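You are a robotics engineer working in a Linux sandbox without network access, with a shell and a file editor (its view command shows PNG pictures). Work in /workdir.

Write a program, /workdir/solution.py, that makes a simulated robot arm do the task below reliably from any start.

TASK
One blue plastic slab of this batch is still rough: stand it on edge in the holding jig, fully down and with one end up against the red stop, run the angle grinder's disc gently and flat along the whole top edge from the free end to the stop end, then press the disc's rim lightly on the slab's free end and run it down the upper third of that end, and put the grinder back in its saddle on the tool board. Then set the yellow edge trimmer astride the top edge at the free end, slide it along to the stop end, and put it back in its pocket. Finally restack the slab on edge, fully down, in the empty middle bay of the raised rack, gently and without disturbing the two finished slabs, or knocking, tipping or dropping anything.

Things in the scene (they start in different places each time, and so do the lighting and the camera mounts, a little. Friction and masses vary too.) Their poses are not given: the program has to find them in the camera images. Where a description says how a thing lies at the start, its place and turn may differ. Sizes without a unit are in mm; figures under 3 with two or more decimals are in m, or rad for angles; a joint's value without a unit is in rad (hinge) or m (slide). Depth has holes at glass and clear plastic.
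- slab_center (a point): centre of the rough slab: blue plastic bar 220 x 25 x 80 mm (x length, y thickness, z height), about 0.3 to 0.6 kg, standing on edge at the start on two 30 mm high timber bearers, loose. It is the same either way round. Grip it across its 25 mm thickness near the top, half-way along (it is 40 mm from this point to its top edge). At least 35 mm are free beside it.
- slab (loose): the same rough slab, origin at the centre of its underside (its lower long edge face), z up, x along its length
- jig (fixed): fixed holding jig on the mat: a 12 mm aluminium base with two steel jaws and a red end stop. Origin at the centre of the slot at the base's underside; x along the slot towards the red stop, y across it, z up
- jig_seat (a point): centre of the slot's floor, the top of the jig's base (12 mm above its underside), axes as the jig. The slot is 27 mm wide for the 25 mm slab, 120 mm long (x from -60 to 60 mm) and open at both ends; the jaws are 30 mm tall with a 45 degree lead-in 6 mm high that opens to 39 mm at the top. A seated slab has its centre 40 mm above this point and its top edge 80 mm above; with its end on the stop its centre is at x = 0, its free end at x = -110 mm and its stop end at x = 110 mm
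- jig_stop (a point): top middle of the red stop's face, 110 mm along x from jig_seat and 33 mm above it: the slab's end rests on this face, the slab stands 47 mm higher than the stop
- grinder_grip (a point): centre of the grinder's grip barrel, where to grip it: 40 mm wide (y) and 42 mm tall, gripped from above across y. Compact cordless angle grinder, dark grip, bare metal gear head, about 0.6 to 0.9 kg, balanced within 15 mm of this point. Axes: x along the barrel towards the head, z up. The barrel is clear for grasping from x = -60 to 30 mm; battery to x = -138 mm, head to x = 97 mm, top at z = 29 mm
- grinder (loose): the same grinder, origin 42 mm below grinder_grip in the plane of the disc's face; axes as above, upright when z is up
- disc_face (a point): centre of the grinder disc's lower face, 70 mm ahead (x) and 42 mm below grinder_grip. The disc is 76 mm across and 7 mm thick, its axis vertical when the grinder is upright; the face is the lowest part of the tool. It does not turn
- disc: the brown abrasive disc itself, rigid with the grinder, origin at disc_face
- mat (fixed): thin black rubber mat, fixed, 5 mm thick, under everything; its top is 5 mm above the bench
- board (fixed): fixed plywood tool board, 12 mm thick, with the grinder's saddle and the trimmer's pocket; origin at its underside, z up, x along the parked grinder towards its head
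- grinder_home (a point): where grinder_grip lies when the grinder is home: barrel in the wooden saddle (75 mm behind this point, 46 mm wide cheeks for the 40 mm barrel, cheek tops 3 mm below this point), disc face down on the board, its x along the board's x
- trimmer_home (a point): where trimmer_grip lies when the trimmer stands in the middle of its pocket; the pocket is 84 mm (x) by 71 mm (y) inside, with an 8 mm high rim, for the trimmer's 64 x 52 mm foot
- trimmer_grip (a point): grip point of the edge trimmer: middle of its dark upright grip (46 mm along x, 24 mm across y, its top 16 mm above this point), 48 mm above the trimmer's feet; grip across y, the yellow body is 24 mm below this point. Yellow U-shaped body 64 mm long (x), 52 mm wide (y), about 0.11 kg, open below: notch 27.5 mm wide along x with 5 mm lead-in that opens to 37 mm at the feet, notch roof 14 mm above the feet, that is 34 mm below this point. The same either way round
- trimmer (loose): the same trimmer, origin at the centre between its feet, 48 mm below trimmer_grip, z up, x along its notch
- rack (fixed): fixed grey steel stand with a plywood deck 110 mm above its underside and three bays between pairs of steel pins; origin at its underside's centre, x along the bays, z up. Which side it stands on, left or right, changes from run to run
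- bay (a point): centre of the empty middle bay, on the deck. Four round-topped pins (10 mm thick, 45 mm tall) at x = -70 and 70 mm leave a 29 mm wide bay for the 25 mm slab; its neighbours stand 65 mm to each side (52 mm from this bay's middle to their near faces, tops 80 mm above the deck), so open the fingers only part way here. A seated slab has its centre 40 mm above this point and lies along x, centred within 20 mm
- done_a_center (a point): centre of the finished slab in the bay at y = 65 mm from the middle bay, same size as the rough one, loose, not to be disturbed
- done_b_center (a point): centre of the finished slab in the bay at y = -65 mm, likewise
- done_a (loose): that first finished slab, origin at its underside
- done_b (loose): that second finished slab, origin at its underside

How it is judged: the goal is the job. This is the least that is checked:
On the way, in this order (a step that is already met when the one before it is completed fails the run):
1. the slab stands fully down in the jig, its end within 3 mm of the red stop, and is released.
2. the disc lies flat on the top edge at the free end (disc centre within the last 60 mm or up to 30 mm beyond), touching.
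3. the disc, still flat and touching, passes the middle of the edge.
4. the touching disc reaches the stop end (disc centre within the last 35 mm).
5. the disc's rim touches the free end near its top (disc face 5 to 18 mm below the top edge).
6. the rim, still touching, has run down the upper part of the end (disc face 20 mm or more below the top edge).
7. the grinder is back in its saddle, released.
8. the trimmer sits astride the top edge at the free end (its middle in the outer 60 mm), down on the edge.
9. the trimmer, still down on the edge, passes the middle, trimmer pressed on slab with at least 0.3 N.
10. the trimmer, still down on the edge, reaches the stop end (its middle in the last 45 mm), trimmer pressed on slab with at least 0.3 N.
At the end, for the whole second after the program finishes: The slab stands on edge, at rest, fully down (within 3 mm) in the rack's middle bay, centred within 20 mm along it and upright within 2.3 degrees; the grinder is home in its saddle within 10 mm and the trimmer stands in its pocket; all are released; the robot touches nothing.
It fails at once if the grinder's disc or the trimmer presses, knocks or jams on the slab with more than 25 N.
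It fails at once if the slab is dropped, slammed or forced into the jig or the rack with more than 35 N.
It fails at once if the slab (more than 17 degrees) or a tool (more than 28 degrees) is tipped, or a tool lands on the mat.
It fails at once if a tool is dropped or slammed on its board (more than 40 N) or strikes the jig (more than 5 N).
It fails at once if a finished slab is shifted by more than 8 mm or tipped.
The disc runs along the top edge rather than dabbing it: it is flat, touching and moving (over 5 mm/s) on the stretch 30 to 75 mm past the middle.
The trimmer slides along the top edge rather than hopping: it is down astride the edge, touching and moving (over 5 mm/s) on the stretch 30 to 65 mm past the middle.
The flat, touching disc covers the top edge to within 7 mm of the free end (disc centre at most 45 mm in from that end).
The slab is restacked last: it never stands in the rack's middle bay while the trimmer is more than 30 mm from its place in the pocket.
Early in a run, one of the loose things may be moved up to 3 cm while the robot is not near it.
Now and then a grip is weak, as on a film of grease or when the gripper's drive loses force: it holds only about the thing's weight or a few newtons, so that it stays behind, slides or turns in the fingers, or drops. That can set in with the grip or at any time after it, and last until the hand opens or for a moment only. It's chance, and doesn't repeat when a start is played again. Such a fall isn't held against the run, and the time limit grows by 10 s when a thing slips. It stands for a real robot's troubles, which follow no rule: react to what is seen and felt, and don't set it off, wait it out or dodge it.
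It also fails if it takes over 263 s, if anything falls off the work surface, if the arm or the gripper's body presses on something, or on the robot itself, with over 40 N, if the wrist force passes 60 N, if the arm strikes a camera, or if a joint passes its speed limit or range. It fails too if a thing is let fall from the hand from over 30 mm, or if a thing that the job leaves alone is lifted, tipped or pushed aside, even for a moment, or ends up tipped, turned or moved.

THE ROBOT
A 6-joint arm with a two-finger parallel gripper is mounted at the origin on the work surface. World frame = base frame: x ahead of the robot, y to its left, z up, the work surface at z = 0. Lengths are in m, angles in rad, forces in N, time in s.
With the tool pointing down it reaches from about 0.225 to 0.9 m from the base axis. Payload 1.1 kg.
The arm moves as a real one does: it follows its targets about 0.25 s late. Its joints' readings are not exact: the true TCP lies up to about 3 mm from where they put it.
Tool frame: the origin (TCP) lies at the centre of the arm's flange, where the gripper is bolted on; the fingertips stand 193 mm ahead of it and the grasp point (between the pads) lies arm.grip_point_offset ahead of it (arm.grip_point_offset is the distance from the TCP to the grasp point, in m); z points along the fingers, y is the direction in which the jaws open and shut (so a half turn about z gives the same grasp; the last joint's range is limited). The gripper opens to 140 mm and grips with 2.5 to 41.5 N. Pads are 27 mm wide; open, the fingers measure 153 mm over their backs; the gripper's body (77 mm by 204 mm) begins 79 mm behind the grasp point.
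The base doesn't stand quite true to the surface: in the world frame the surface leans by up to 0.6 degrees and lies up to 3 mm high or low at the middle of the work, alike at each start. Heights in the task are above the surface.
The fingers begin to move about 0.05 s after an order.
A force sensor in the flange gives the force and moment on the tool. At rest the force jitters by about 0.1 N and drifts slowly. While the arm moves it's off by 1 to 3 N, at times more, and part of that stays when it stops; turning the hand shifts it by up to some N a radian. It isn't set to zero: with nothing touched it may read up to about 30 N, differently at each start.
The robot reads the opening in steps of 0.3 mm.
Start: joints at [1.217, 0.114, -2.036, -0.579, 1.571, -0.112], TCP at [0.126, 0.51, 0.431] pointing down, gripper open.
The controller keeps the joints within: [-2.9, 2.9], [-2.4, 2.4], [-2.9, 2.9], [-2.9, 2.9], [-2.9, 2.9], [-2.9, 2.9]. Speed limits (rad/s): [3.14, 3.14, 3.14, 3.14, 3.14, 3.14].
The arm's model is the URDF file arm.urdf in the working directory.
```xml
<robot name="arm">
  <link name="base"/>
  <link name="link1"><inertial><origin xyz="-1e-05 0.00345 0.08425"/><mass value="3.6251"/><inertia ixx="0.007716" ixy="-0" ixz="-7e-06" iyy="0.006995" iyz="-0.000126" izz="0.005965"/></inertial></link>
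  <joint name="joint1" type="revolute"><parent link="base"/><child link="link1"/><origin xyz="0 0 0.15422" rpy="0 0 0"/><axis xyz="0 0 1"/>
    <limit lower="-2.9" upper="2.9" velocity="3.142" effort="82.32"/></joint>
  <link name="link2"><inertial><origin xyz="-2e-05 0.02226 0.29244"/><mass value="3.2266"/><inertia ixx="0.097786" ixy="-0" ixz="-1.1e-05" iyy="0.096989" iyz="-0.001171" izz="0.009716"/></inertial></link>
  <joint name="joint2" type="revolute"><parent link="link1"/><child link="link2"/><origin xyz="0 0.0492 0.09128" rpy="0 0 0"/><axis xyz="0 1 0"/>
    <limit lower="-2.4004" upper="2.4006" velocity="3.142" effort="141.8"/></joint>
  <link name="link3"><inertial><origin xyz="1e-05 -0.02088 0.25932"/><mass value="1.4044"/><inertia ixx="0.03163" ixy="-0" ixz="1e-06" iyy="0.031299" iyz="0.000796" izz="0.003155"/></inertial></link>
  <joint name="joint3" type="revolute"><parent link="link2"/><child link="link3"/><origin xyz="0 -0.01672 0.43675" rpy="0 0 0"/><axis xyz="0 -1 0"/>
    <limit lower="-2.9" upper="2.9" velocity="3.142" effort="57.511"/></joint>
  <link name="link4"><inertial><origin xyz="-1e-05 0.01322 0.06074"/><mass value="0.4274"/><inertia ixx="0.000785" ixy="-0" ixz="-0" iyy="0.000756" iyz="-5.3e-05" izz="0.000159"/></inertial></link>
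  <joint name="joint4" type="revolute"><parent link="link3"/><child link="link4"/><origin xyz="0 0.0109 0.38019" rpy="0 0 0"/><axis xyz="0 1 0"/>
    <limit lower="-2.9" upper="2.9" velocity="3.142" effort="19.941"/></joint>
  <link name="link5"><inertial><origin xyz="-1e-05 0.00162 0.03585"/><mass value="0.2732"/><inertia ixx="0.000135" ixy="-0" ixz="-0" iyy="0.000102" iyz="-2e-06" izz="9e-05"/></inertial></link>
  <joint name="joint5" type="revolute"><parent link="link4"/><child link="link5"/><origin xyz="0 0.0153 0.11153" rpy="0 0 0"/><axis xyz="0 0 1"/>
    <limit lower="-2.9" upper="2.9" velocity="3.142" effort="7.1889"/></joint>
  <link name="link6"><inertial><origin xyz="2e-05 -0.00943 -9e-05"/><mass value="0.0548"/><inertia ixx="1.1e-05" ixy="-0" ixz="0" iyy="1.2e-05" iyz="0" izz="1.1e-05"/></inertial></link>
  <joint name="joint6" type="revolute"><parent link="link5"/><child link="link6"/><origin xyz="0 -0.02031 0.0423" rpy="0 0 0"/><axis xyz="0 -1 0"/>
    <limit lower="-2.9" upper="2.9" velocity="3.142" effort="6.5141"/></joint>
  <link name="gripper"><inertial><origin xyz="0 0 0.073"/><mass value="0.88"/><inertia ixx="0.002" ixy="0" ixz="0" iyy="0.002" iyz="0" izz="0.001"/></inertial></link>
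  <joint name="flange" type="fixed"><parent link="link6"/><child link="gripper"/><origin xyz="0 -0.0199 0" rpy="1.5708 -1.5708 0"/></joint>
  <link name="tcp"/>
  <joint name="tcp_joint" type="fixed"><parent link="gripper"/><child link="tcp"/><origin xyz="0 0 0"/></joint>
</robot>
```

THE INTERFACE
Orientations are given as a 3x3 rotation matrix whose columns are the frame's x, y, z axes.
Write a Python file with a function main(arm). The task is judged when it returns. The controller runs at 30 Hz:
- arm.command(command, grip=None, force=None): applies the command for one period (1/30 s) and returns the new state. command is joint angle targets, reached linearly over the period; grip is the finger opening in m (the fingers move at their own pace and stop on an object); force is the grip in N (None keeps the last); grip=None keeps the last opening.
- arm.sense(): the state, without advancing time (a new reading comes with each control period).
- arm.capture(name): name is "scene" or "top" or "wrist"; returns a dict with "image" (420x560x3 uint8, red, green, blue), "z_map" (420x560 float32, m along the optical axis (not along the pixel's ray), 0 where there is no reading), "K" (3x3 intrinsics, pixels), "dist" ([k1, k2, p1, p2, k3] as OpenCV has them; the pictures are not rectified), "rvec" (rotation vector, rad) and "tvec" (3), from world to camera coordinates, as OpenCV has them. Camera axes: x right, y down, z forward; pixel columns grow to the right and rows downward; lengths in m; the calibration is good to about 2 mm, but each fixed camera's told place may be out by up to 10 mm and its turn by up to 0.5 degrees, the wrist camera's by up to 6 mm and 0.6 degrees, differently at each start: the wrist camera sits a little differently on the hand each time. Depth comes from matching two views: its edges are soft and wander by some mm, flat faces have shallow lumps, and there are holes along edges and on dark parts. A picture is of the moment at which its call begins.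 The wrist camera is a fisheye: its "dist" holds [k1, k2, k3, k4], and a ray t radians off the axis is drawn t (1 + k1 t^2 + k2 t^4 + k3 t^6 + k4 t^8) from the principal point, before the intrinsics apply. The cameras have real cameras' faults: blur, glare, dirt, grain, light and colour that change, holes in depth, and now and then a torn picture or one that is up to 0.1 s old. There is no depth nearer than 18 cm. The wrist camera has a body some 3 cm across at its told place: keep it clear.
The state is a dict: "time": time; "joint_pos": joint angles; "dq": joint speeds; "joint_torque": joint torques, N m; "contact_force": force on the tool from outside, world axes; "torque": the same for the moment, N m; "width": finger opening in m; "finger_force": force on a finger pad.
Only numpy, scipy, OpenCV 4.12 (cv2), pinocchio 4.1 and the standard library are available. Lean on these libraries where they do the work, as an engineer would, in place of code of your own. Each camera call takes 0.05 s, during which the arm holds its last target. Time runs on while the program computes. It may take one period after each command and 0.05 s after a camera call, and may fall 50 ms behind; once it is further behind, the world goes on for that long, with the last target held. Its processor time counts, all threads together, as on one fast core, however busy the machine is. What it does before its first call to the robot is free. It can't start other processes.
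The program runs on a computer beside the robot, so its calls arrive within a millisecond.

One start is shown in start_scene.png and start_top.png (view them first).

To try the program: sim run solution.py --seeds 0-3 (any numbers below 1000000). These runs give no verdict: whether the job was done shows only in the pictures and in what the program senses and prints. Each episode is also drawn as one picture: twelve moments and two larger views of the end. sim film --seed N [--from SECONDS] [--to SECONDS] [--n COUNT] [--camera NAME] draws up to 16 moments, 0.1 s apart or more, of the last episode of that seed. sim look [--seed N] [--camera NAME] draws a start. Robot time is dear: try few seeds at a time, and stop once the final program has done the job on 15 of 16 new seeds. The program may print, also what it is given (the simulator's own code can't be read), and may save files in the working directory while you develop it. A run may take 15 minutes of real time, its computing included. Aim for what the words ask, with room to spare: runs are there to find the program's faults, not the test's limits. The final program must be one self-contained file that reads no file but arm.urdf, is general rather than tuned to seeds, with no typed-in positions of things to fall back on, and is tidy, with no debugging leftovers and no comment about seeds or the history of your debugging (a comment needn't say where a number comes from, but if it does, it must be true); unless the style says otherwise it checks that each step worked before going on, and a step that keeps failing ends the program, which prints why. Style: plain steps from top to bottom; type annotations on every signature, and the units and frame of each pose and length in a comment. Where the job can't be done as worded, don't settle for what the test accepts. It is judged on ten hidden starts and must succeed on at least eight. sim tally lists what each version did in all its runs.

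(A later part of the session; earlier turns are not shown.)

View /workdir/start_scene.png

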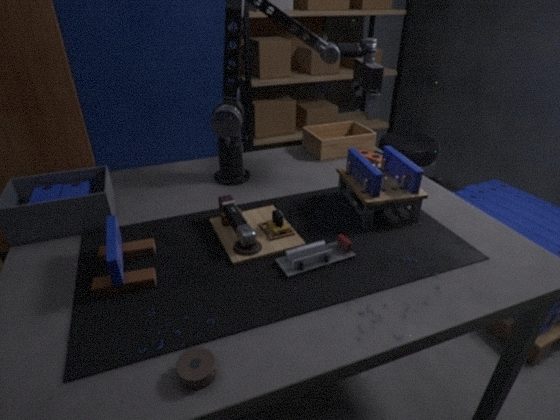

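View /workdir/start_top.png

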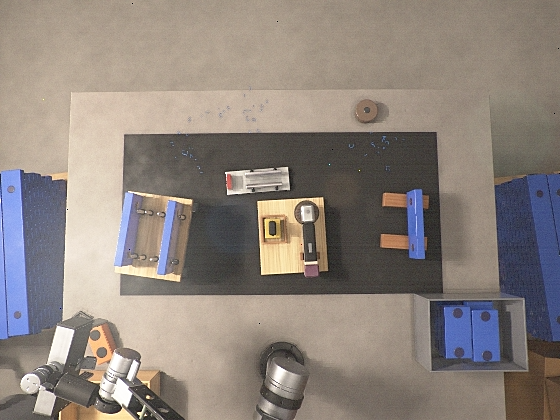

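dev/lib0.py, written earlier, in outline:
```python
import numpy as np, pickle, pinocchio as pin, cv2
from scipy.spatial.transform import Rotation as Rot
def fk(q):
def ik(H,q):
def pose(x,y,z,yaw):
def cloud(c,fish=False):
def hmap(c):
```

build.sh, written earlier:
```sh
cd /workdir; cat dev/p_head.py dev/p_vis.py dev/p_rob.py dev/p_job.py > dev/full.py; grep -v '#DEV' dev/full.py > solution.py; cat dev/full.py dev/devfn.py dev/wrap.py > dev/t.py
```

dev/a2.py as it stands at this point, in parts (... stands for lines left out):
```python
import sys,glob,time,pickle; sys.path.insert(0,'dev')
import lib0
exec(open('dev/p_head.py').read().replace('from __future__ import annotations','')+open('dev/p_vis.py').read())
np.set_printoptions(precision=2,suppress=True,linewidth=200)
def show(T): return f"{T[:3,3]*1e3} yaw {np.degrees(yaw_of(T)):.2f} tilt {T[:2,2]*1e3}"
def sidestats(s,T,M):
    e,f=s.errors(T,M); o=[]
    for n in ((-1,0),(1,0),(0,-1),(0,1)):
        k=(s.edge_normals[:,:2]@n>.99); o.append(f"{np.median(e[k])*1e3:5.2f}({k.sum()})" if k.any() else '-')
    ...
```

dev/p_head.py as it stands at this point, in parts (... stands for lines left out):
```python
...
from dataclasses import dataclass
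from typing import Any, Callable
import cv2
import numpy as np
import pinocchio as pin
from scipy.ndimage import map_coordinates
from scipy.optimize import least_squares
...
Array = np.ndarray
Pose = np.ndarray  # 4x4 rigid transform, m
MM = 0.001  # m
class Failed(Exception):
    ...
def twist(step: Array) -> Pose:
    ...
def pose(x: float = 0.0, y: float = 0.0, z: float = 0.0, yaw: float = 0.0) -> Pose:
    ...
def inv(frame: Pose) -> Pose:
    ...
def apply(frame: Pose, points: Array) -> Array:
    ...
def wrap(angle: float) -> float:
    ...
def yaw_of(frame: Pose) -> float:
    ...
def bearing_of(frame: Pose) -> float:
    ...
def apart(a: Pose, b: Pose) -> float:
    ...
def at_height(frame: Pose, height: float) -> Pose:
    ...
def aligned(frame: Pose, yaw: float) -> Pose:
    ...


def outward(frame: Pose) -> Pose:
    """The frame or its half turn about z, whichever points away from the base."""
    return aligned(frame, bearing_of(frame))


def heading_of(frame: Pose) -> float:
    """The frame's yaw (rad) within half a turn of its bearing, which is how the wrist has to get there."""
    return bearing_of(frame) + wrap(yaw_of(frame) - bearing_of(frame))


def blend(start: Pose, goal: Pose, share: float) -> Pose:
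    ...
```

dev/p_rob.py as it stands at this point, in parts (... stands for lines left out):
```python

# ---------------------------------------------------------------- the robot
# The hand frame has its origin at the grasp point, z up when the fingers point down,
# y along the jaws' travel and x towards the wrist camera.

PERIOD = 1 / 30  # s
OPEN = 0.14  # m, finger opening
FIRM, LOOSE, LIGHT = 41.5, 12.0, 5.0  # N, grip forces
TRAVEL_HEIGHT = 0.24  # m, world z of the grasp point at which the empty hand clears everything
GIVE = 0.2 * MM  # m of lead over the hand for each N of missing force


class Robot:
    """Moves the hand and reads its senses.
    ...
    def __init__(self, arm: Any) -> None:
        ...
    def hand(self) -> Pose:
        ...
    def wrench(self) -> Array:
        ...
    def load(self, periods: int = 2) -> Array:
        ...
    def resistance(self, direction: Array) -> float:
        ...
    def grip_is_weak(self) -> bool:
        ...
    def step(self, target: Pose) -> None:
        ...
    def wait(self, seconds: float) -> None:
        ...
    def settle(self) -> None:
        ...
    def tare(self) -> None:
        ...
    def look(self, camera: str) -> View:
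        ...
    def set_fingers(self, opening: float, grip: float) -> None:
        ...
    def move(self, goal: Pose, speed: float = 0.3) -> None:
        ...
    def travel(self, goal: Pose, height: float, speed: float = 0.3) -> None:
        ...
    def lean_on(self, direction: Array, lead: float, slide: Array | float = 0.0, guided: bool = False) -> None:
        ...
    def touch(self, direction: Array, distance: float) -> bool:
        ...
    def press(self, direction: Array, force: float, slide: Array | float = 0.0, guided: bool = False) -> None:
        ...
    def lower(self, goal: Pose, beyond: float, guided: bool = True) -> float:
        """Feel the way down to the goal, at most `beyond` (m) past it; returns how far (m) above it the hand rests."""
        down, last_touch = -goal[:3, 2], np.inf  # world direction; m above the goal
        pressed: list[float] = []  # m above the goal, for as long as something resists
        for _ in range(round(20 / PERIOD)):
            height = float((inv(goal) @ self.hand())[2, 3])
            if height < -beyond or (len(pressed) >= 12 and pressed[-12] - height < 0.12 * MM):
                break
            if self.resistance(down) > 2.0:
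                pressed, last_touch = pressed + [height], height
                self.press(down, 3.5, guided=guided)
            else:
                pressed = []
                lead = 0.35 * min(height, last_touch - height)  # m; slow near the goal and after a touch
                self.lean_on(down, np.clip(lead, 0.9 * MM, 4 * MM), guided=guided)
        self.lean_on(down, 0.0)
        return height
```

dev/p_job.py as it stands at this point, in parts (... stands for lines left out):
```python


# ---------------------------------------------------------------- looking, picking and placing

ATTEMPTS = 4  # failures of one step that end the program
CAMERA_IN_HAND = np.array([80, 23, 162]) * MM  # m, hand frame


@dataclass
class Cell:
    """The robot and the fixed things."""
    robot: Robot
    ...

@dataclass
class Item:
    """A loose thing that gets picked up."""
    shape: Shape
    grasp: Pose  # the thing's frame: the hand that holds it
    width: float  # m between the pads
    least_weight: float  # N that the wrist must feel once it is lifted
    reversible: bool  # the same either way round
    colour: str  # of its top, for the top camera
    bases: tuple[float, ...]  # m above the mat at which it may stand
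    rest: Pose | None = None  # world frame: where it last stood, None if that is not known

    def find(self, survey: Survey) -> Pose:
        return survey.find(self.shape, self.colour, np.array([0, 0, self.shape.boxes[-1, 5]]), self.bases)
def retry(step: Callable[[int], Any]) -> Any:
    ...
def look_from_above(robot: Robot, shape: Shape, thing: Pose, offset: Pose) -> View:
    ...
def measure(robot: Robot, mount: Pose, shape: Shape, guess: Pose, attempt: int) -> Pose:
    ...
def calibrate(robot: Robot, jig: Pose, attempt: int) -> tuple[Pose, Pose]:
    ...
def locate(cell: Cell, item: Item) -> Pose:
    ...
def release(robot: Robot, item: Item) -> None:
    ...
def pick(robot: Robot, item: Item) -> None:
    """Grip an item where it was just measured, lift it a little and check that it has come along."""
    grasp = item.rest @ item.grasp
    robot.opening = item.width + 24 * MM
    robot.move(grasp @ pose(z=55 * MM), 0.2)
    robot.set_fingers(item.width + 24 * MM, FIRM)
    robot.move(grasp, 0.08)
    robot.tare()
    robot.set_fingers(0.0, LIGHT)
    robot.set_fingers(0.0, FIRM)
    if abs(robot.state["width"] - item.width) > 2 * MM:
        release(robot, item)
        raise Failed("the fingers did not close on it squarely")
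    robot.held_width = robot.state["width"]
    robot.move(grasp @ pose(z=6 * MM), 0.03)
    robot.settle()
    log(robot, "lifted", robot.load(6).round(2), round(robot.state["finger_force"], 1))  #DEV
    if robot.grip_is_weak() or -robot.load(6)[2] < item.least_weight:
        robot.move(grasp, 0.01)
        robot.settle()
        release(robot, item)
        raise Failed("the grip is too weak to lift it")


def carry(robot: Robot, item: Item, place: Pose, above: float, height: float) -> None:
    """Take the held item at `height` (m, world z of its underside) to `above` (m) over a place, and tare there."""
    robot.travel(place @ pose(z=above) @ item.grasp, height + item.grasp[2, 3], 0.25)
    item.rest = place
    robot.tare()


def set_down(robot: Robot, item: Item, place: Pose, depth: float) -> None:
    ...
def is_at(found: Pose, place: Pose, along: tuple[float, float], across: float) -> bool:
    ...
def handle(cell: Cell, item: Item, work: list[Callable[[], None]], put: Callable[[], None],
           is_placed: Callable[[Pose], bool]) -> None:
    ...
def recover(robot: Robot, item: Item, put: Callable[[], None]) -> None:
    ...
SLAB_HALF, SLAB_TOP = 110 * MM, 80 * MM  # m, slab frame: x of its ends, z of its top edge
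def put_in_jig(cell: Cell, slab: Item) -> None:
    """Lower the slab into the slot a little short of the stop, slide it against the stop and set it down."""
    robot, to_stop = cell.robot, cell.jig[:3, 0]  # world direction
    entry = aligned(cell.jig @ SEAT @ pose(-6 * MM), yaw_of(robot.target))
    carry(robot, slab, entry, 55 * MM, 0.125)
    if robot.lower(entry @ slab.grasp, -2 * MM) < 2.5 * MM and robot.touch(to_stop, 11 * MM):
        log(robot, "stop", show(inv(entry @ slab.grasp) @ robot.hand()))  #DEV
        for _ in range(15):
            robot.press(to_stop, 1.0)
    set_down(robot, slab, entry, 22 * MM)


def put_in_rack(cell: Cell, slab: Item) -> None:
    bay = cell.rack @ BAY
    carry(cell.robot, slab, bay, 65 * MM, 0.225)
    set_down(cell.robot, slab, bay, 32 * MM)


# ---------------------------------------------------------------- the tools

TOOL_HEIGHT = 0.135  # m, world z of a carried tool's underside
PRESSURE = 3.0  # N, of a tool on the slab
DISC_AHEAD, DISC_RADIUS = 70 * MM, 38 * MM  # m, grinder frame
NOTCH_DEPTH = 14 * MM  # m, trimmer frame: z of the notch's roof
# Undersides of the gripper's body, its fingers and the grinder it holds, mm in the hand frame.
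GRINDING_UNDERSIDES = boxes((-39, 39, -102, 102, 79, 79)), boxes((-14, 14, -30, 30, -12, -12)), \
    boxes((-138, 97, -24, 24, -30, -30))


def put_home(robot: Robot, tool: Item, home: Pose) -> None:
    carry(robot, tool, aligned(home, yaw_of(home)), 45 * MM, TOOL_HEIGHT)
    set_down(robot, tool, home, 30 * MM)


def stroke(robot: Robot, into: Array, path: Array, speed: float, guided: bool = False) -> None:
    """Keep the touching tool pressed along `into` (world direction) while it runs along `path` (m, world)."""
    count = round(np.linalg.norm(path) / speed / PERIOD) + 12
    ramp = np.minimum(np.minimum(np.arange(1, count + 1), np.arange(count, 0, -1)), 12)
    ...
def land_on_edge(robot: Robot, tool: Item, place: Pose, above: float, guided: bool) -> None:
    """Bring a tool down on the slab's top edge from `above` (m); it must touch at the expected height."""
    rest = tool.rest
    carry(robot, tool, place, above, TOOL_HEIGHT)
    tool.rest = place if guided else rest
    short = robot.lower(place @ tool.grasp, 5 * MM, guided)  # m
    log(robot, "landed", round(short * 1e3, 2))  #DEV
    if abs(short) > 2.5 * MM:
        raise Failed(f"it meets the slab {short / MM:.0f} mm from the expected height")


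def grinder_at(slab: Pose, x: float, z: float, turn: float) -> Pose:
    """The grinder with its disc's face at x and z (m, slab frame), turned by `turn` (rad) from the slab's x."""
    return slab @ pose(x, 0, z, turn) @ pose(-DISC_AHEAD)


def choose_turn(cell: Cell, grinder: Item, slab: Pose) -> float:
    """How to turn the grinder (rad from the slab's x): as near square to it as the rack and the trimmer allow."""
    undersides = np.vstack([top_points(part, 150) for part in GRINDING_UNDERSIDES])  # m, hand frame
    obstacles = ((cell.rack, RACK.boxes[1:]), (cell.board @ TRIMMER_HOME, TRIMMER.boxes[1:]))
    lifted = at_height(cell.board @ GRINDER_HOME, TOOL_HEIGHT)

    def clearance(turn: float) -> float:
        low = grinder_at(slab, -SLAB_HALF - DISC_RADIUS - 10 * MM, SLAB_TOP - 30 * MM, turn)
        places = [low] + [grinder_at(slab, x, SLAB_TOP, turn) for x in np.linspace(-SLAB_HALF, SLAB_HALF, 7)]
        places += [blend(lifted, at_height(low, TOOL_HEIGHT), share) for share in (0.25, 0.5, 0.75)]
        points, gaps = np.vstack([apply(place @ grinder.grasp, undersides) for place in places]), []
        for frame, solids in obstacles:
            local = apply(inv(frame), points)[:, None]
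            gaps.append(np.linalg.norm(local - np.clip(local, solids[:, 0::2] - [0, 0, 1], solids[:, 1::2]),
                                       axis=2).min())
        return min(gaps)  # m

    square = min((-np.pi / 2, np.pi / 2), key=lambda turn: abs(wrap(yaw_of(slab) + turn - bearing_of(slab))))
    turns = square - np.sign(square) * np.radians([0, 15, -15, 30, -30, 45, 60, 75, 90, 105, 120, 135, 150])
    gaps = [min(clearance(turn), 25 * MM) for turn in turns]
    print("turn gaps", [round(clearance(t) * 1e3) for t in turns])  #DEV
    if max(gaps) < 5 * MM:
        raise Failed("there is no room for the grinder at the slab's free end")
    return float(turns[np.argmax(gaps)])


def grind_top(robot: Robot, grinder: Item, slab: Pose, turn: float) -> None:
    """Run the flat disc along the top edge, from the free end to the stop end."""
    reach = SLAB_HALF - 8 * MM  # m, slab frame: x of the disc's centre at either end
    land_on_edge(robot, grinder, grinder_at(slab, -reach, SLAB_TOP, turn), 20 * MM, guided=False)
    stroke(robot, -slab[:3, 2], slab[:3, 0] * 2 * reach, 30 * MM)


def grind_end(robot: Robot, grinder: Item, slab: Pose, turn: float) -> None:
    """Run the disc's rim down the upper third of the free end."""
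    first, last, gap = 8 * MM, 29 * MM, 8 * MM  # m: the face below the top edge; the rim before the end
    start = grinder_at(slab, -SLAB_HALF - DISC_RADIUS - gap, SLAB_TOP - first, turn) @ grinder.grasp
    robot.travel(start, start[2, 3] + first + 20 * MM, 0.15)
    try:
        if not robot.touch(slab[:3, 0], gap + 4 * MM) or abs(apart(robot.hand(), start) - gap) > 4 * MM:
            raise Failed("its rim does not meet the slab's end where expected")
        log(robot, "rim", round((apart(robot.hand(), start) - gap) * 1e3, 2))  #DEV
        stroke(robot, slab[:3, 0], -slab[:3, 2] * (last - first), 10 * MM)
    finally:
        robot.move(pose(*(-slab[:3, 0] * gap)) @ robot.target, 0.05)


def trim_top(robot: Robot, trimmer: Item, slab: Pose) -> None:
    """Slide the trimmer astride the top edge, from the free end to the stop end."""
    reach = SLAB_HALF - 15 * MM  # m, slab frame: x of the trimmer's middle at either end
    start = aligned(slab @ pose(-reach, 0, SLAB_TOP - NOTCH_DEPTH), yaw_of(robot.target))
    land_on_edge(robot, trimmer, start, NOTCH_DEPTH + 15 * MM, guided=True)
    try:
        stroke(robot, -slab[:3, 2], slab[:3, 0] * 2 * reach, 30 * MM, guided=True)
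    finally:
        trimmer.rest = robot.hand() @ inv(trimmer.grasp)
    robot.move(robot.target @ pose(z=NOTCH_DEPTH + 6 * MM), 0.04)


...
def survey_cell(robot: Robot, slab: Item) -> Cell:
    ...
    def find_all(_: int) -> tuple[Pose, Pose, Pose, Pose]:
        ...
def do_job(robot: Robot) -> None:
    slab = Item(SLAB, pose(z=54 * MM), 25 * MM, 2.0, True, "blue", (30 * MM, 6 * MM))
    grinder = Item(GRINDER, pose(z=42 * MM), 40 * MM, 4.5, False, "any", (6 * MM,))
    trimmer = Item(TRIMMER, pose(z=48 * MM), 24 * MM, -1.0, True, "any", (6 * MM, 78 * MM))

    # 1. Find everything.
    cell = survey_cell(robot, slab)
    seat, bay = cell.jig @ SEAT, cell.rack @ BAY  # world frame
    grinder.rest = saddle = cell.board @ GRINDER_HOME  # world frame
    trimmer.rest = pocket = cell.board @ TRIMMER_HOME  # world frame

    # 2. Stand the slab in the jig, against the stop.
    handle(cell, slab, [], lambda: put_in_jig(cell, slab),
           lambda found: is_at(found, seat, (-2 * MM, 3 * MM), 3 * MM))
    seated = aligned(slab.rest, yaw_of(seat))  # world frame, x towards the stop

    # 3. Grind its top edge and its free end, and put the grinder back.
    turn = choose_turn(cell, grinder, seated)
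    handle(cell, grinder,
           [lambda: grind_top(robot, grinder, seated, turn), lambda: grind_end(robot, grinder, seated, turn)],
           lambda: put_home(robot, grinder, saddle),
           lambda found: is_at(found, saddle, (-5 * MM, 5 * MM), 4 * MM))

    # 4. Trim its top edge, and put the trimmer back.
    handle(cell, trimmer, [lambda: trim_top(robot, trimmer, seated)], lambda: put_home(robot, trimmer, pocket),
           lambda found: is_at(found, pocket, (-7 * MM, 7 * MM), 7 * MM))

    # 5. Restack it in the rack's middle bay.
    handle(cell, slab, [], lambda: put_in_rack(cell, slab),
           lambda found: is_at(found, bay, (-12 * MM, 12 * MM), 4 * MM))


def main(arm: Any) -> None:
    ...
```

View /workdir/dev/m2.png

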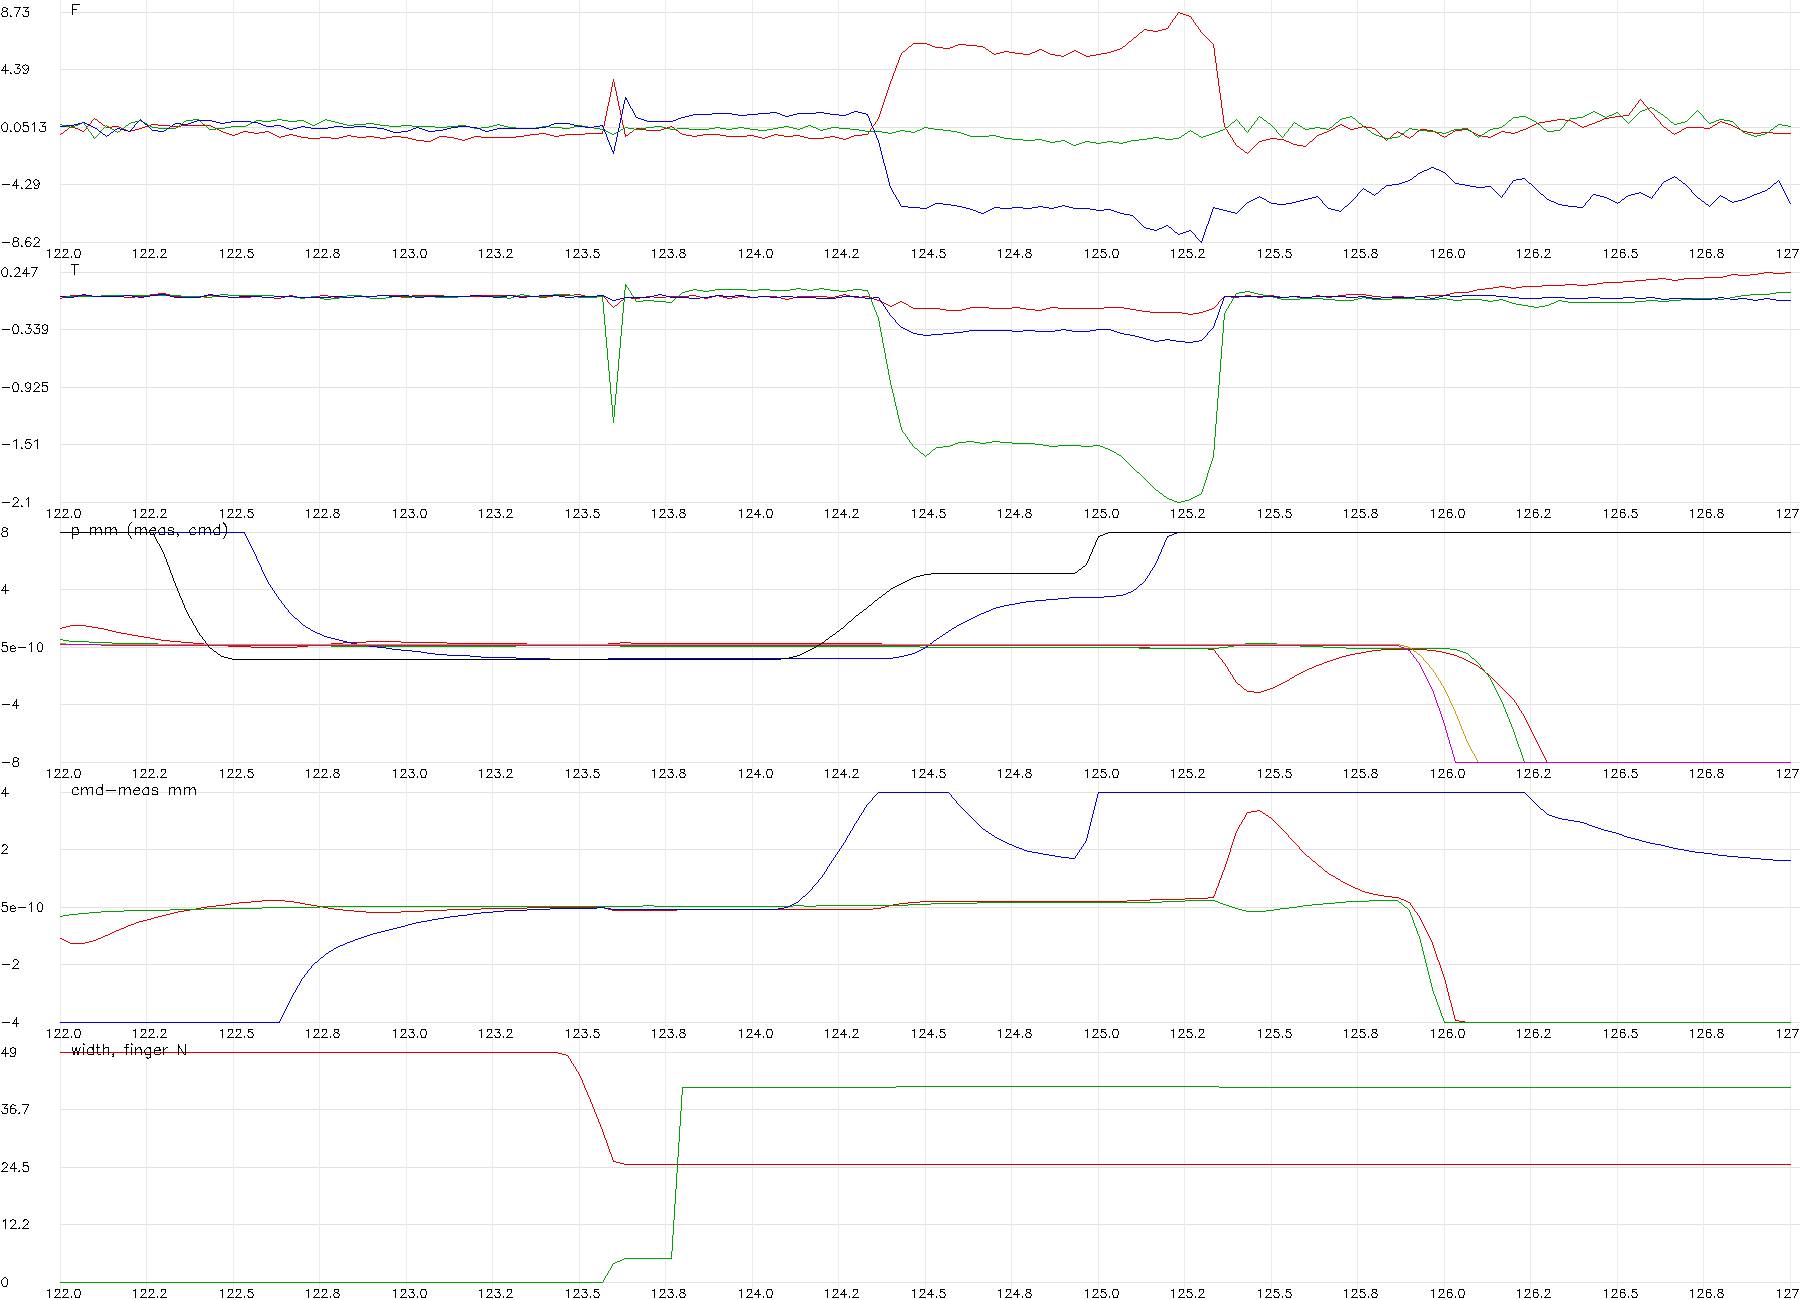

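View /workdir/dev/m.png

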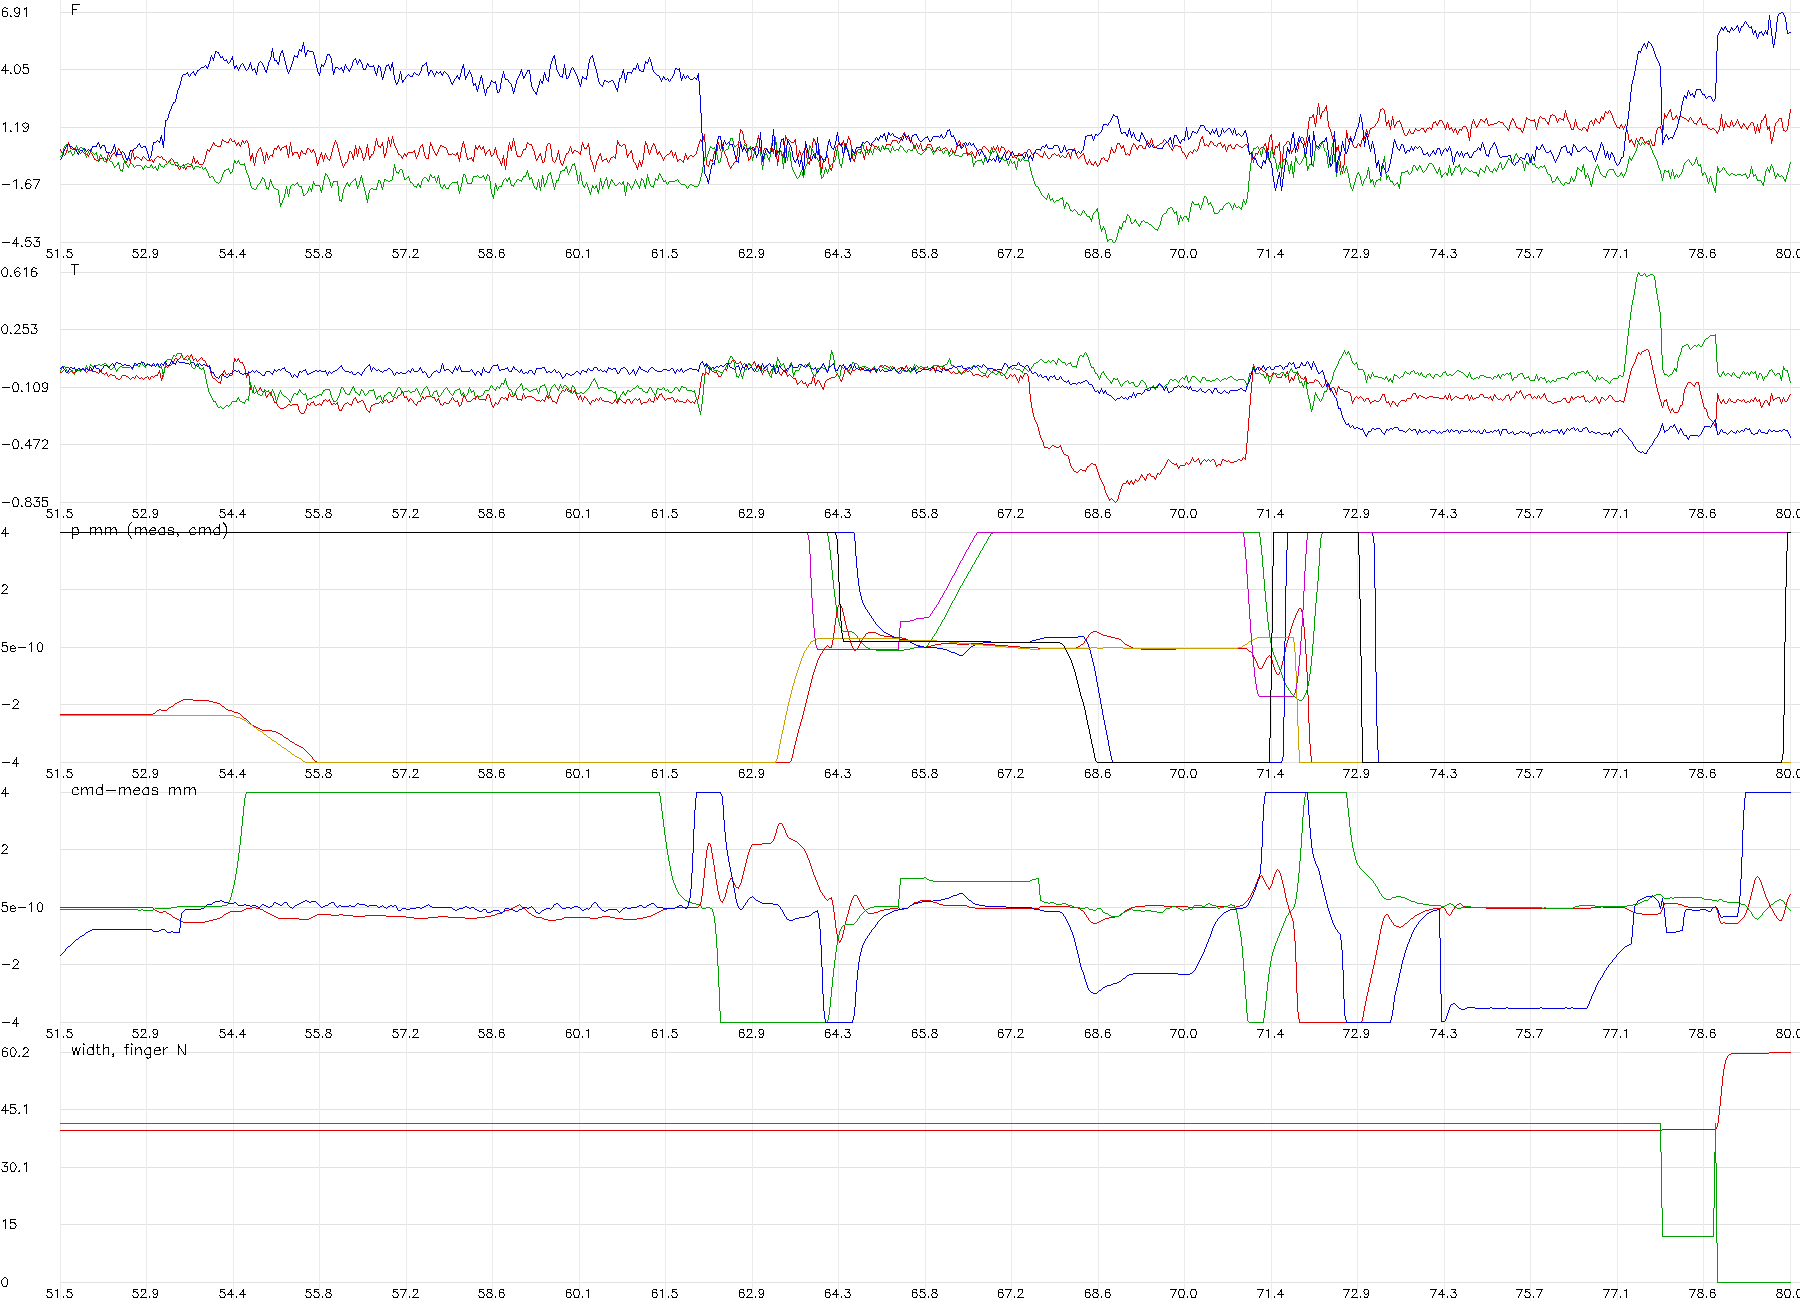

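```bash
cd /workdir; python - <<'E'
import sys,pickle; sys.path.insert(0,'dev')
from lib0 import *
L=pickle.load(open('dev/log_334_1775.pkl','rb'))['L']
for l in L:
    t=l[3]['time']
    if 52.8<t<62 and round(t*30)%9==0:
        H=fk(l[3]['joint_pos']); print(round(t,1),(H[:3,3]*1e3).round(2),round(l[3]['contact_force'][2],1),round(l[3]['finger_force'],1))
E
python - <<'E'
s=open('dev/p_head.py').read()
s=s.replace('''def heading_of(''','''def stood_on(thing: Pose, support: Pose) -> Pose:
    """The thing's place and yaw with the lean of a support."""
    return pose(*(thing - support)[:3, 3]) @ support @ pose(yaw=yaw_of(thing) - yaw_of(support))


def heading_of(''')
open('dev/p_head.py','w').write(s)

s=open('dev/p_rob.py').read()
s=s.replace("41.5, 12.0, 5.0","41.5, 8.0, 5.0")
s+='''
    def draw_out(self, distance: float) -> None:
        """Rise by `distance` (m) along the hand's z, giving way to the walls of a slot."""
        start = self.hand()
        for _ in range(round(5 / PERIOD)):
            left = distance - (inv(start) @ self.hand())[2, 3]  # m
            if left < 1 * MM:
                return
            self.lean_on(start[:3, 2], np.clip(left, 2 * MM, 5 * MM), guided=True)
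            if self.resistance(start[:3, 2]) > 18:
                break
        raise Failed("it is stuck")
'''
s=s.replace("self.press(down, 3.5,","self.press(down, 3.2,").replace("self.resistance(down) > 2.0","self.resistance(down) > 1.8")
open('dev/p_rob.py','w').write(s)

s=open('dev/p_job.py').read()
s=s.replace('''    guess = pose(*guess[:3, 3]) @ twist(np.r_[0, 0, 0, pin.log3(cell.board[:3, :3]) * [1, 1, 0]]) \\
        @ pose(yaw=yaw_of(guess))
''','''    guess = stood_on(guess, cell.board)
''')
s=s.replace("    robot.move(grasp @ pose(z=6 * MM), 0.03)\n","    robot.draw_out(5 * MM)\n")
s=s.replace('''        raise Failed("the grip is too weak to lift it")
''','''        raise Failed("the grip is too weak to lift it")
    robot.draw_out(item.sunk)
''')
s=s.replace("    least_weight: float","    sunk: float  # m that it stands inside its slot, saddle or pocket\n    least_weight: float")
s=s.replace("25 * MM, 2.0, True","25 * MM, 26 * MM, 2.0, True").replace("pose(z=42 * MM), 40 * MM, 4.5","pose(-5 * MM, 0, 42 * MM), 40 * MM, 16 * MM, 4.5").replace("24 * MM, -1.0","24 * MM, 8 * MM, -1.0")
s=s.replace("    robot.move(robot.target @ pose(z=NOTCH_DEPTH + 6 * MM), 0.04)","    robot.draw_out(NOTCH_DEPTH + 2 * MM)")
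s=s.replace("    reversible: bool","    height: float  # m, world z of its underside while it is carried\n    reversible: bool")
s=s.replace("2.0, True","2.0, 0.125, True").replace("4.5, False","4.5, 0.135, False").replace("-1.0, True","-1.0, 0.135, True")
s=s.replace('''def carry(robot: Robot, item: Item, place: Pose, above: float, height: float) -> None:
    """Take the held item at `height` (m, world z of its underside) to `above` (m) over a place, and tare there."""
    robot.travel(place @ pose(z=above) @ item.grasp, height + item.grasp[2, 3], 0.25)''','''def carry(robot: Robot, item: Item, place: Pose, above: float) -> None:
    """Take the held item to `above` (m) over a place, and tare there."""
    robot.travel(place @ pose(z=above) @ item.grasp, item.height + item.grasp[2, 3], 0.25)''')
s=s.replace("55 * MM, 0.125)","55 * MM)").replace("    carry(cell.robot, slab, bay, 65 * MM, 0.225)","    slab.height = OVER_RACK\n    carry(cell.robot, slab, bay, 65 * MM)").replace("aligned(home, yaw_of(home)), 45 * MM, TOOL_HEIGHT)","home, 45 * MM)").replace("above, TOOL_HEIGHT)","above)")
s=s.replace("TOOL_HEIGHT = 0.135  # m, world z of a carried tool's underside\n","").replace("CAMERA_IN_HAND =","OVER_RACK = 0.225  # m, world z at which a carried thing's underside clears the finished slabs\nCAMERA_IN_HAND =")
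a=s.index("def choose_turn"); b=s.index("def grind_top")
s=s[:a]+'''def grinder_clearance(cell: Cell, grinder: Item, places: list[Pose]) -> float:
    """How near (m) the held grinder or the hand comes to the rack or the trimmer at any of the places."""
    undersides = np.vstack([top_points(part[None], 150) for part in GRINDING_UNDERSIDES])  # m, hand frame
    points, gaps = np.vstack([apply(place @ grinder.grasp, undersides) for place in places]), []
    for frame, solids in ((cell.rack, RACK.boxes[1:]), (cell.board @ TRIMMER_HOME, TRIMMER.boxes[1:])):
        local = apply(inv(frame), points)[:, None]
        nearest = np.clip(local, solids[:, 0::2] * [1, 1, 0], solids[:, 1::2])  # each box goes down to the ground
        gaps.append(np.linalg.norm(local - nearest, axis=2).min())
    return float(min(gaps))


def plan_grinding(cell: Cell, grinder: Item, slab: Pose) -> tuple[float, float]:
    """The grinder's turn (rad from the slab's x) and its carrying height (m, world z).

    It is held as near square to the slab, and carried as low, as the rack and the trimmer allow.
    """
    def places(turn: float) -> list[Pose]:
        return ([grinder_at(slab, -SLAB_HALF - DISC_RADIUS - RIM_GAP, SLAB_TOP - RIM_LAST, turn)]
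                + [grinder_at(slab, x, SLAB_TOP, turn) for x in np.linspace(-SLAB_HALF, SLAB_HALF, 7)])

    square = min((-np.pi / 2, np.pi / 2), key=lambda turn: abs(wrap(yaw_of(slab) + turn - bearing_of(slab))))
    turns = square - np.sign(square) * np.radians([0, 15, -15, 30, -30, 45, 60, 75, 90, 105, 120, 135, 150])
    gaps = [min(grinder_clearance(cell, grinder, places(turn)), ROOM) for turn in turns]  # m
    print("turn gaps", [round(grinder_clearance(cell, grinder, places(t)) * 1e3) for t in turns])  #DEV
    if max(gaps) < 5 * MM:
        raise Failed("there is no room for the grinder at the slab's free end")
    turn = float(turns[np.argmax(gaps)])
    route = [at_height(blend(cell.board @ GRINDER_HOME, end, share), grinder.height)
             for end in places(turn) for share in np.linspace(0.1, 0.9, 7)]
    print("route gap", round(grinder_clearance(cell, grinder, route) * 1e3))  #DEV
    return turn, grinder.height if grinder_clearance(cell, grinder, route) > ROOM else OVER_RACK


'''+s[b:]
s=s.replace("    turn = choose_turn(cell, grinder, seated)","    turn, grinder.height = plan_grinding(cell, grinder, seated)")
a=s.index("GRINDING_UNDERSIDES = "); b=s.index("\n\n\ndef put_home")
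s=s[:a]+"GRINDING_UNDERSIDES = boxes((-39, 39, -102, 102, 79, 79), (-14, 14, -30, 30, -12, -12),\n                            (-133, 102, -24, 24, -30, -30))\nROOM = 20 * MM  # m, wanted between those and anything else"+s[b:]
s=s.replace("NOTCH_DEPTH = 14","RIM_FIRST, RIM_LAST = 7 * MM, 29 * MM  # m: the disc's face below the top edge, as its rim runs down the end\nRIM_GAP = 8 * MM  # m between the rim and the slab's end before and after that\nNOTCH_DEPTH = 14")
s=s.replace("    first, last, gap = 8 * MM, 29 * MM, 8 * MM  # m: the face below the top edge; the rim before the end\n","")
a=s.index("    start = grinder_at(slab, -SLAB_HALF - DISC"); b=s.index("def trim_top")
import re
blk=s[a:b]; blk=re.sub(r'\bgap\b','RIM_GAP',blk); blk=re.sub(r'\bfirst\b','RIM_FIRST',blk); blk=re.sub(r'\blast\b','RIM_LAST',blk)
s=s[:a]+blk+s[b:]
s=s.replace("PRESSURE = 3.0","PRESSURE = 2.7")
open('dev/p_job.py','w').write(s)
E
sh dev/build.sh; cat > dev/run.sh <<'E'
cd /workdir; sim run ${2:-dev/t.py} --seeds $1 > dev/out_$1.txt 2>&1; grep -v -E "^ +(find|mount|\[-?[0-9.]+ +-?[0-9]|\[ |-?[0-9]\.[0-9]\(|- )|sd 0\.[0-4]|drawn" dev/out_$1.txt
E
rm -f dev/log_* dev/cap_*; sh dev/run.sh 4-9
```

```text
seed 4: ran (145.37 s, 2.67 s of it while the program computed)
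  peaks (forces smoothed over 0.04 s; joint_speed as a share of its limit): {'wrist_N': 8.79, 'joint_speed': 0.74}
  printed:
    log 1812_166
          off [314.4 207.4 16.7] yaw -110.03 tilt [-0.1  3. ]
    [24.6] lifted [-0.19 -0.24 -5.03 -0.    0.01 -0.  ] 41.5
    [36.5] stop [-5.5 0.1 2.0] yaw -0.04 tilt [-1.  -0.1]
    [38.6] down -0.26 [-5.5 0.4 -0.3] yaw -0.23 tilt [ 0.6 -1.5]
          off [-0.6 0.0 -0.1] yaw -179.94 tilt [-0.5  0.7]
    turn gaps [0, 0, 0, 0, 5, 0, 0, 0, 0, 0, 16, 40, 50]
    route gap 0
    [49.3] lifted [ 0.47  0.95 -7.29  0.03 -0.02 -0.01] 41.5
    [58.2] landed -0.54
    [66.2] stroke [1.45 2.76 3.96] -0.1
    [72.5] rim -0.17
    [75.8] stroke [2.13 2.97 3.79] 0.02
    [85.8] down -0.26 [-0.1 -0.0 -0.3] yaw -0.01 tilt [-0. -0.]
          off [-0.4 -0.3 -0.3] yaw 0.02 tilt [5. 0.]
    [94.5] lifted [ 0.74  0.49 -1.36  0.01 -0.03 -0.01] 41.5
    [102.0] landed -0.0
    [109.5] stroke [1.23 2.67 3.86] 0.06
    [118.7] down -0.06 [0.2 -0.0 -0.1] yaw -0.00 tilt [-0.6 -0.1]
          off [0.2 -0.2 -0.2] yaw 0.03 tilt [0. 0.]
          off [160.3 311.1 -99.0] yaw -84.13 tilt [0.2 5.2]
    [129.7] lifted [-0.26  0.34 -4.98  0.01  0.02 -0.  ] 41.5
    [141.0] down 0.05 [0.4 -0.2 0.1] yaw 0.01 tilt [-1.2  0.8]
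          off [-1.6 0.7 0.1] yaw -0.18 tilt [-0.3  4.8]
    Done: the slab is ground, trimmed and restacked, and both tools are back.
seed 5: ran (140.47 s, 2.77 s of it while the program computed)
  peaks (forces smoothed over 0.04 s; joint_speed as a share of its limit): {'wrist_N': 7.51, 'joint_speed': 0.79}
  printed:
    log 334_1775
          off [-336.5 163.6 16.9] yaw -95.87 tilt [-2.8  3.8]
    [23.9] lifted [-0.63 -0.75 -4.12 -0.05  0.04  0.03] 41.5
    [35.9] stop [-6.0 0.1 2.2] yaw -0.03 tilt [-1.  -0.4]
    [37.8] down 0.19 [-6.0 0.6 0.2] yaw 0.02 tilt [ 0.6 -1.7]
          off [0.1 -0.8 0.1] yaw 179.94 tilt [0.2 2.2]
    turn gaps [0, 18, 0, 23, 0, 27, 44, 64, 61, 57, 54, 55, 58]
    route gap 68
    [48.6] lifted [-0.33 -0.2  -6.02 -0.01  0.03  0.02] 41.4
    [55.7] landed -0.99
    [63.6] stroke [1.38 2.78 3.79] -0.16
    [69.9] rim 0.15
    [73.2] stroke [2.36 3.03 3.82] -0.08
    [81.2] down 0.12 [-0.2 0.0 0.1] yaw -0.01 tilt [ 0.2 -0.1]
          off [-0.3 0.0 0.1] yaw -0.22 tilt [ 2.8 -0. ]
    [89.9] lifted [ 0.26  0.71 -0.57  0.05 -0.01 -0.03] 41.5
    [97.4] landed -0.16
    [104.9] stroke [1.5  2.7  3.89] 0.01
    [114.1] down -0.05 [0.1 -0.1 -0.0] yaw 0.01 tilt [-0.1 -0. ]
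          off [-0.0 0.1 0.0] yaw 0.11 tilt [-0.  0.]
          off [236.2 -213.4 -99.4] yaw 100.80 tilt [ 4.9 -6.3]
    [124.7] lifted [-0.51  0.18 -3.62  0.01  0.04 -0.02] 41.5
    [136.0] down 0.26 [0.2 0.3 0.3] yaw 0.01 tilt [-0.6 -1. ]
          off [-0.5 1.1 0.1] yaw -0.20 tilt [ 2.9 -8.8]
    Done: the slab is ground, trimmed and restacked, and both tools are back.
seed 6: ran (143.02 s, 3.02 s of it while the program computed)
  peaks (forces smoothed over 0.04 s; joint_speed as a share of its limit): {'wrist_N': 9.59, 'joint_speed': 0.7}
  printed:
    log 777_2023
          off [275.0 180.8 16.8] yaw -118.01 tilt [-0.4  3.5]
    [25.1] lifted [ 0.33  0.27 -4.19  0.02 -0.02 -0.  ] 41.5
    [37.0] stop [-6.0 -0.0 2.0] yaw -0.03 tilt [-0.7  0. ]
    [39.4] down -0.17 [-6.0 0.5 -0.2] yaw -0.05 tilt [ 0.4 -1.8]
          off [-0.4 -0.0 -0.1] yaw -179.89 tilt [1.  1.4]
    turn gaps [29, 29, 29, 29, 29, 20, 36, 79, 111, 119, 139, 147, 147]
    route gap 65
    [50.0] lifted [-0.13  0.08 -9.4   0.04 -0.02 -0.01] 41.5
    [57.2] landed -1.28
    [65.2] stroke [1.72 2.74 3.65] -0.16
    [71.4] rim 0.1
    [74.7] stroke [2.   2.86 4.05] 0.02
    [83.0] down -0.45 [0.1 0.1 -0.4] yaw 0.01 tilt [-0.6 -0.1]
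          off [0.0 -0.1 -0.4] yaw 0.06 tilt [4.4 0. ]
    [91.8] lifted [ 0.07 -0.27 -1.6   0.01 -0.01  0.  ] 41.5
    [99.3] landed -0.29
    [106.7] stroke [1.95 2.73 4.04] -0.2
    [115.9] down -0.22 [0.3 -0.0 -0.2] yaw 0.00 tilt [-0.9 -0.1]
          off [0.3 -0.2 -0.2] yaw 0.19 tilt [ 0. -0.]
          off [235.5 442.4 -99.2] yaw -82.25 tilt [0.9 6.3]
    [126.7] lifted [-0.62  0.3  -4.01 -0.01  0.01  0.01] 41.5
    [138.6] down 0.27 [0.4 -0.3 0.3] yaw 0.01 tilt [-1.2  1. ]
          off [0.3 0.6 0.2] yaw -0.16 tilt [-1.9  4. ]
    Done: the slab is ground, trimmed and restacked, and both tools are back.
seed 7: ran (143.15 s, 3.02 s of it while the program computed)
  peaks (forces smoothed over 0.04 s; joint_speed as a share of its limit): {'wrist_N': 9.75, 'joint_speed': 0.64}
  printed:
    log 427_1419
          off [-405.7 77.1 17.0] yaw -80.53 tilt [-1.8  0.1]
    [25.1] lifted [ 0.4  -0.3  -3.17 -0.   -0.01 -0.01] 41.5
    [37.0] stop [5.0 -0.1 2.4] yaw -0.03 tilt [0.9 0.7]
    [38.8] down -0.14 [5.0 -0.2 -0.1] yaw -0.08 tilt [-0.7  0.9]
          off [-0.5 0.6 -0.1] yaw 0.01 tilt [ 0.3 -2. ]
    turn gaps [29, 29, 29, 30, 0, 46, 90, 120, 121, 125, 125, 121, 120]
    route gap 68
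    [49.6] lifted [ 0.31 -0.04 -8.11 -0.   -0.01  0.  ] 41.5
    [56.6] landed -1.27
    [64.6] stroke [1.79 2.85 4.08] -0.22
    [71.2] rim 0.67
    [74.5] stroke [1.77 3.03 4.87] -0.13
    [83.8] down -0.42 [-0.1 0.1 -0.4] yaw -0.02 tilt [ 0.4 -0.1]
          off [-0.3 -0.3 -0.5] yaw -0.21 tilt [ 2.8 -0. ]
    [92.6] lifted [ 0.21  0.53 -1.2   0.    0.01  0.01] 41.5
    [100.0] landed -0.26
    [107.5] stroke [1.03 2.75 4.52] -0.15
    [116.6] down -0.27 [0.3 -0.1 -0.3] yaw 0.00 tilt [-0.9 -0. ]
          off [-0.1 -0.3 -0.3] yaw 0.25 tilt [-0.  0.]
          off [135.3 -355.0 -98.8] yaw 76.81 tilt [ 3.  -5.6]
    [127.5] lifted [-0.26 -0.51 -4.04 -0.17  0.04  0.01] 41.5
    [138.9] down 0.4 [0.4 0.2 0.4] yaw -0.00 tilt [-1.2 -0.7]
          off [-0.4 1.0 0.2] yaw -0.22 tilt [ 0.8 -6.6]
    Done: the slab is ground, trimmed and restacked, and both tools are back.
seed 8: ran (145.97 s, 2.98 s of it while the program computed)
  peaks (forces smoothed over 0.04 s; joint_speed as a share of its limit): {'wrist_N': 9.95, 'joint_speed': 0.8}
  printed:
    log 38_54
          off [466.3 309.0 15.2] yaw -84.45 tilt [0.3 4.7]
    [25.3] lifted [ 0.51  0.08 -4.88 -0.    0.01 -0.01] 41.5
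    [37.6] stop [5.0 0.0 1.9] yaw -0.02 tilt [ 0.4 -0.1]
    [39.8] down -0.25 [4.9 -0.3 -0.2] yaw -0.05 tilt [-0.4  1.4]
          off [-0.4 0.1 0.1] yaw 0.04 tilt [0.1 1.5]
    turn gaps [0, 0, 0, 0, 0, 0, 0, 0, 0, 0, 0, 10, 9]
    route gap 0
    [50.6] lifted [ 0.27  0.4  -8.03  0.01 -0.02  0.  ] 41.5
    [59.5] landed -0.83
    [67.4] stroke [1.64 2.84 4.23] -0.21
    [73.6] rim -0.61
    [77.0] stroke [2.02 2.98 4.23] 0.04
    [86.7] down -0.15 [0.0 -0.0 -0.2] yaw -0.00 tilt [-0.2 -0. ]
          off [-0.2 -0.4 -0.1] yaw 0.04 tilt [ 2.9 -0. ]
    [95.3] lifted [ 0.39  0.42 -1.85 -0.   -0.02 -0.01] 41.5
    [103.1] landed -0.38
    [110.6] stroke [1.11 2.71 3.94] -0.01
    [119.6] down 0.0 [0.3 0.1 0.0] yaw 0.02 tilt [-1.1 -0.1]
          off [0.1 -0.2 0.1] yaw 0.08 tilt [0. 0.]
          off [187.1 202.7 -98.2] yaw 83.93 tilt [1.2 3. ]
    [130.6] lifted [-0.37  0.04 -5.42 -0.09  0.01  0.01] 41.5
    [141.7] down 0.28 [0.4 -0.4 0.3] yaw -0.01 tilt [-1.2  1.1]
          off [-2.0 0.2 0.1] yaw -0.27 tilt [-1.7  4.9]
    Done: the slab is ground, trimmed and restacked, and both tools are back.
seed 9: ran (142.65 s, 2.78 s of it while the program computed)
  peaks (forces smoothed over 0.04 s; joint_speed as a share of its limit): {'wrist_N': 7.52, 'joint_speed': 0.63}
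  printed:
    log 785_524
          off [-213.3 312.4 16.4] yaw -101.22 tilt [ 1.4 -0.1]
    [24.7] lifted [ 0.37  0.18 -5.65 -0.01 -0.01 -0.01] 41.5
    [36.6] stop [-5.1 -0.1 2.0] yaw -0.04 tilt [-1.2  0.1]
    [38.5] down -0.13 [-5.0 0.3 -0.1] yaw -0.00 tilt [ 0.5 -0.9]
          off [-0.7 -0.2 -0.2] yaw -179.99 tilt [-0.1 -0.5]
    turn gaps [78, 115, 38, 141, 29, 158, 164, 162, 158, 155, 156, 158, 161]
    route gap 99
    [49.2] lifted [-0.89 -0.41 -7.24 -0.   -0.03  0.02] 41.5
    [56.5] landed -1.32
    [64.4] stroke [1.59 2.77 4.28] 0.02
    [70.6] rim 0.24
    [74.0] stroke [1.47 2.82 3.76] 0.01
    [82.6] down -0.64 [0.1 0.0 -0.6] yaw 0.00 tilt [-0.6 -0. ]
          off [-0.1 -0.0 -0.6] yaw 0.07 tilt [ 4.2 -0. ]
    [91.3] lifted [-0.9  -0.27 -1.28  0.   -0.01  0.01] 41.5
    [98.8] landed -0.03
    [106.2] stroke [1.66 2.79 3.88] 0.05
    [115.4] down -0.05 [0.4 0.0 -0.1] yaw 0.00 tilt [-1.2 -0.1]
          off [0.4 -0.0 -0.1] yaw 0.06 tilt [-0. -0.]
          off [247.7 -448.3 -99.1] yaw -90.58 tilt [ 2.4 -5.9]
    [126.2] lifted [ 0.16  0.34 -5.06 -0.01  0.01 -0.  ] 41.5
    [138.2] down 0.03 [0.3 0.2 0.0] yaw -0.00 tilt [-1.  -0.7]
          off [0.1 1.0 0.0] yaw -0.24 tilt [ 0.9 -2.9]
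    Done: the slab is ground, trimmed and restacked, and both tools are back.
6 run
```

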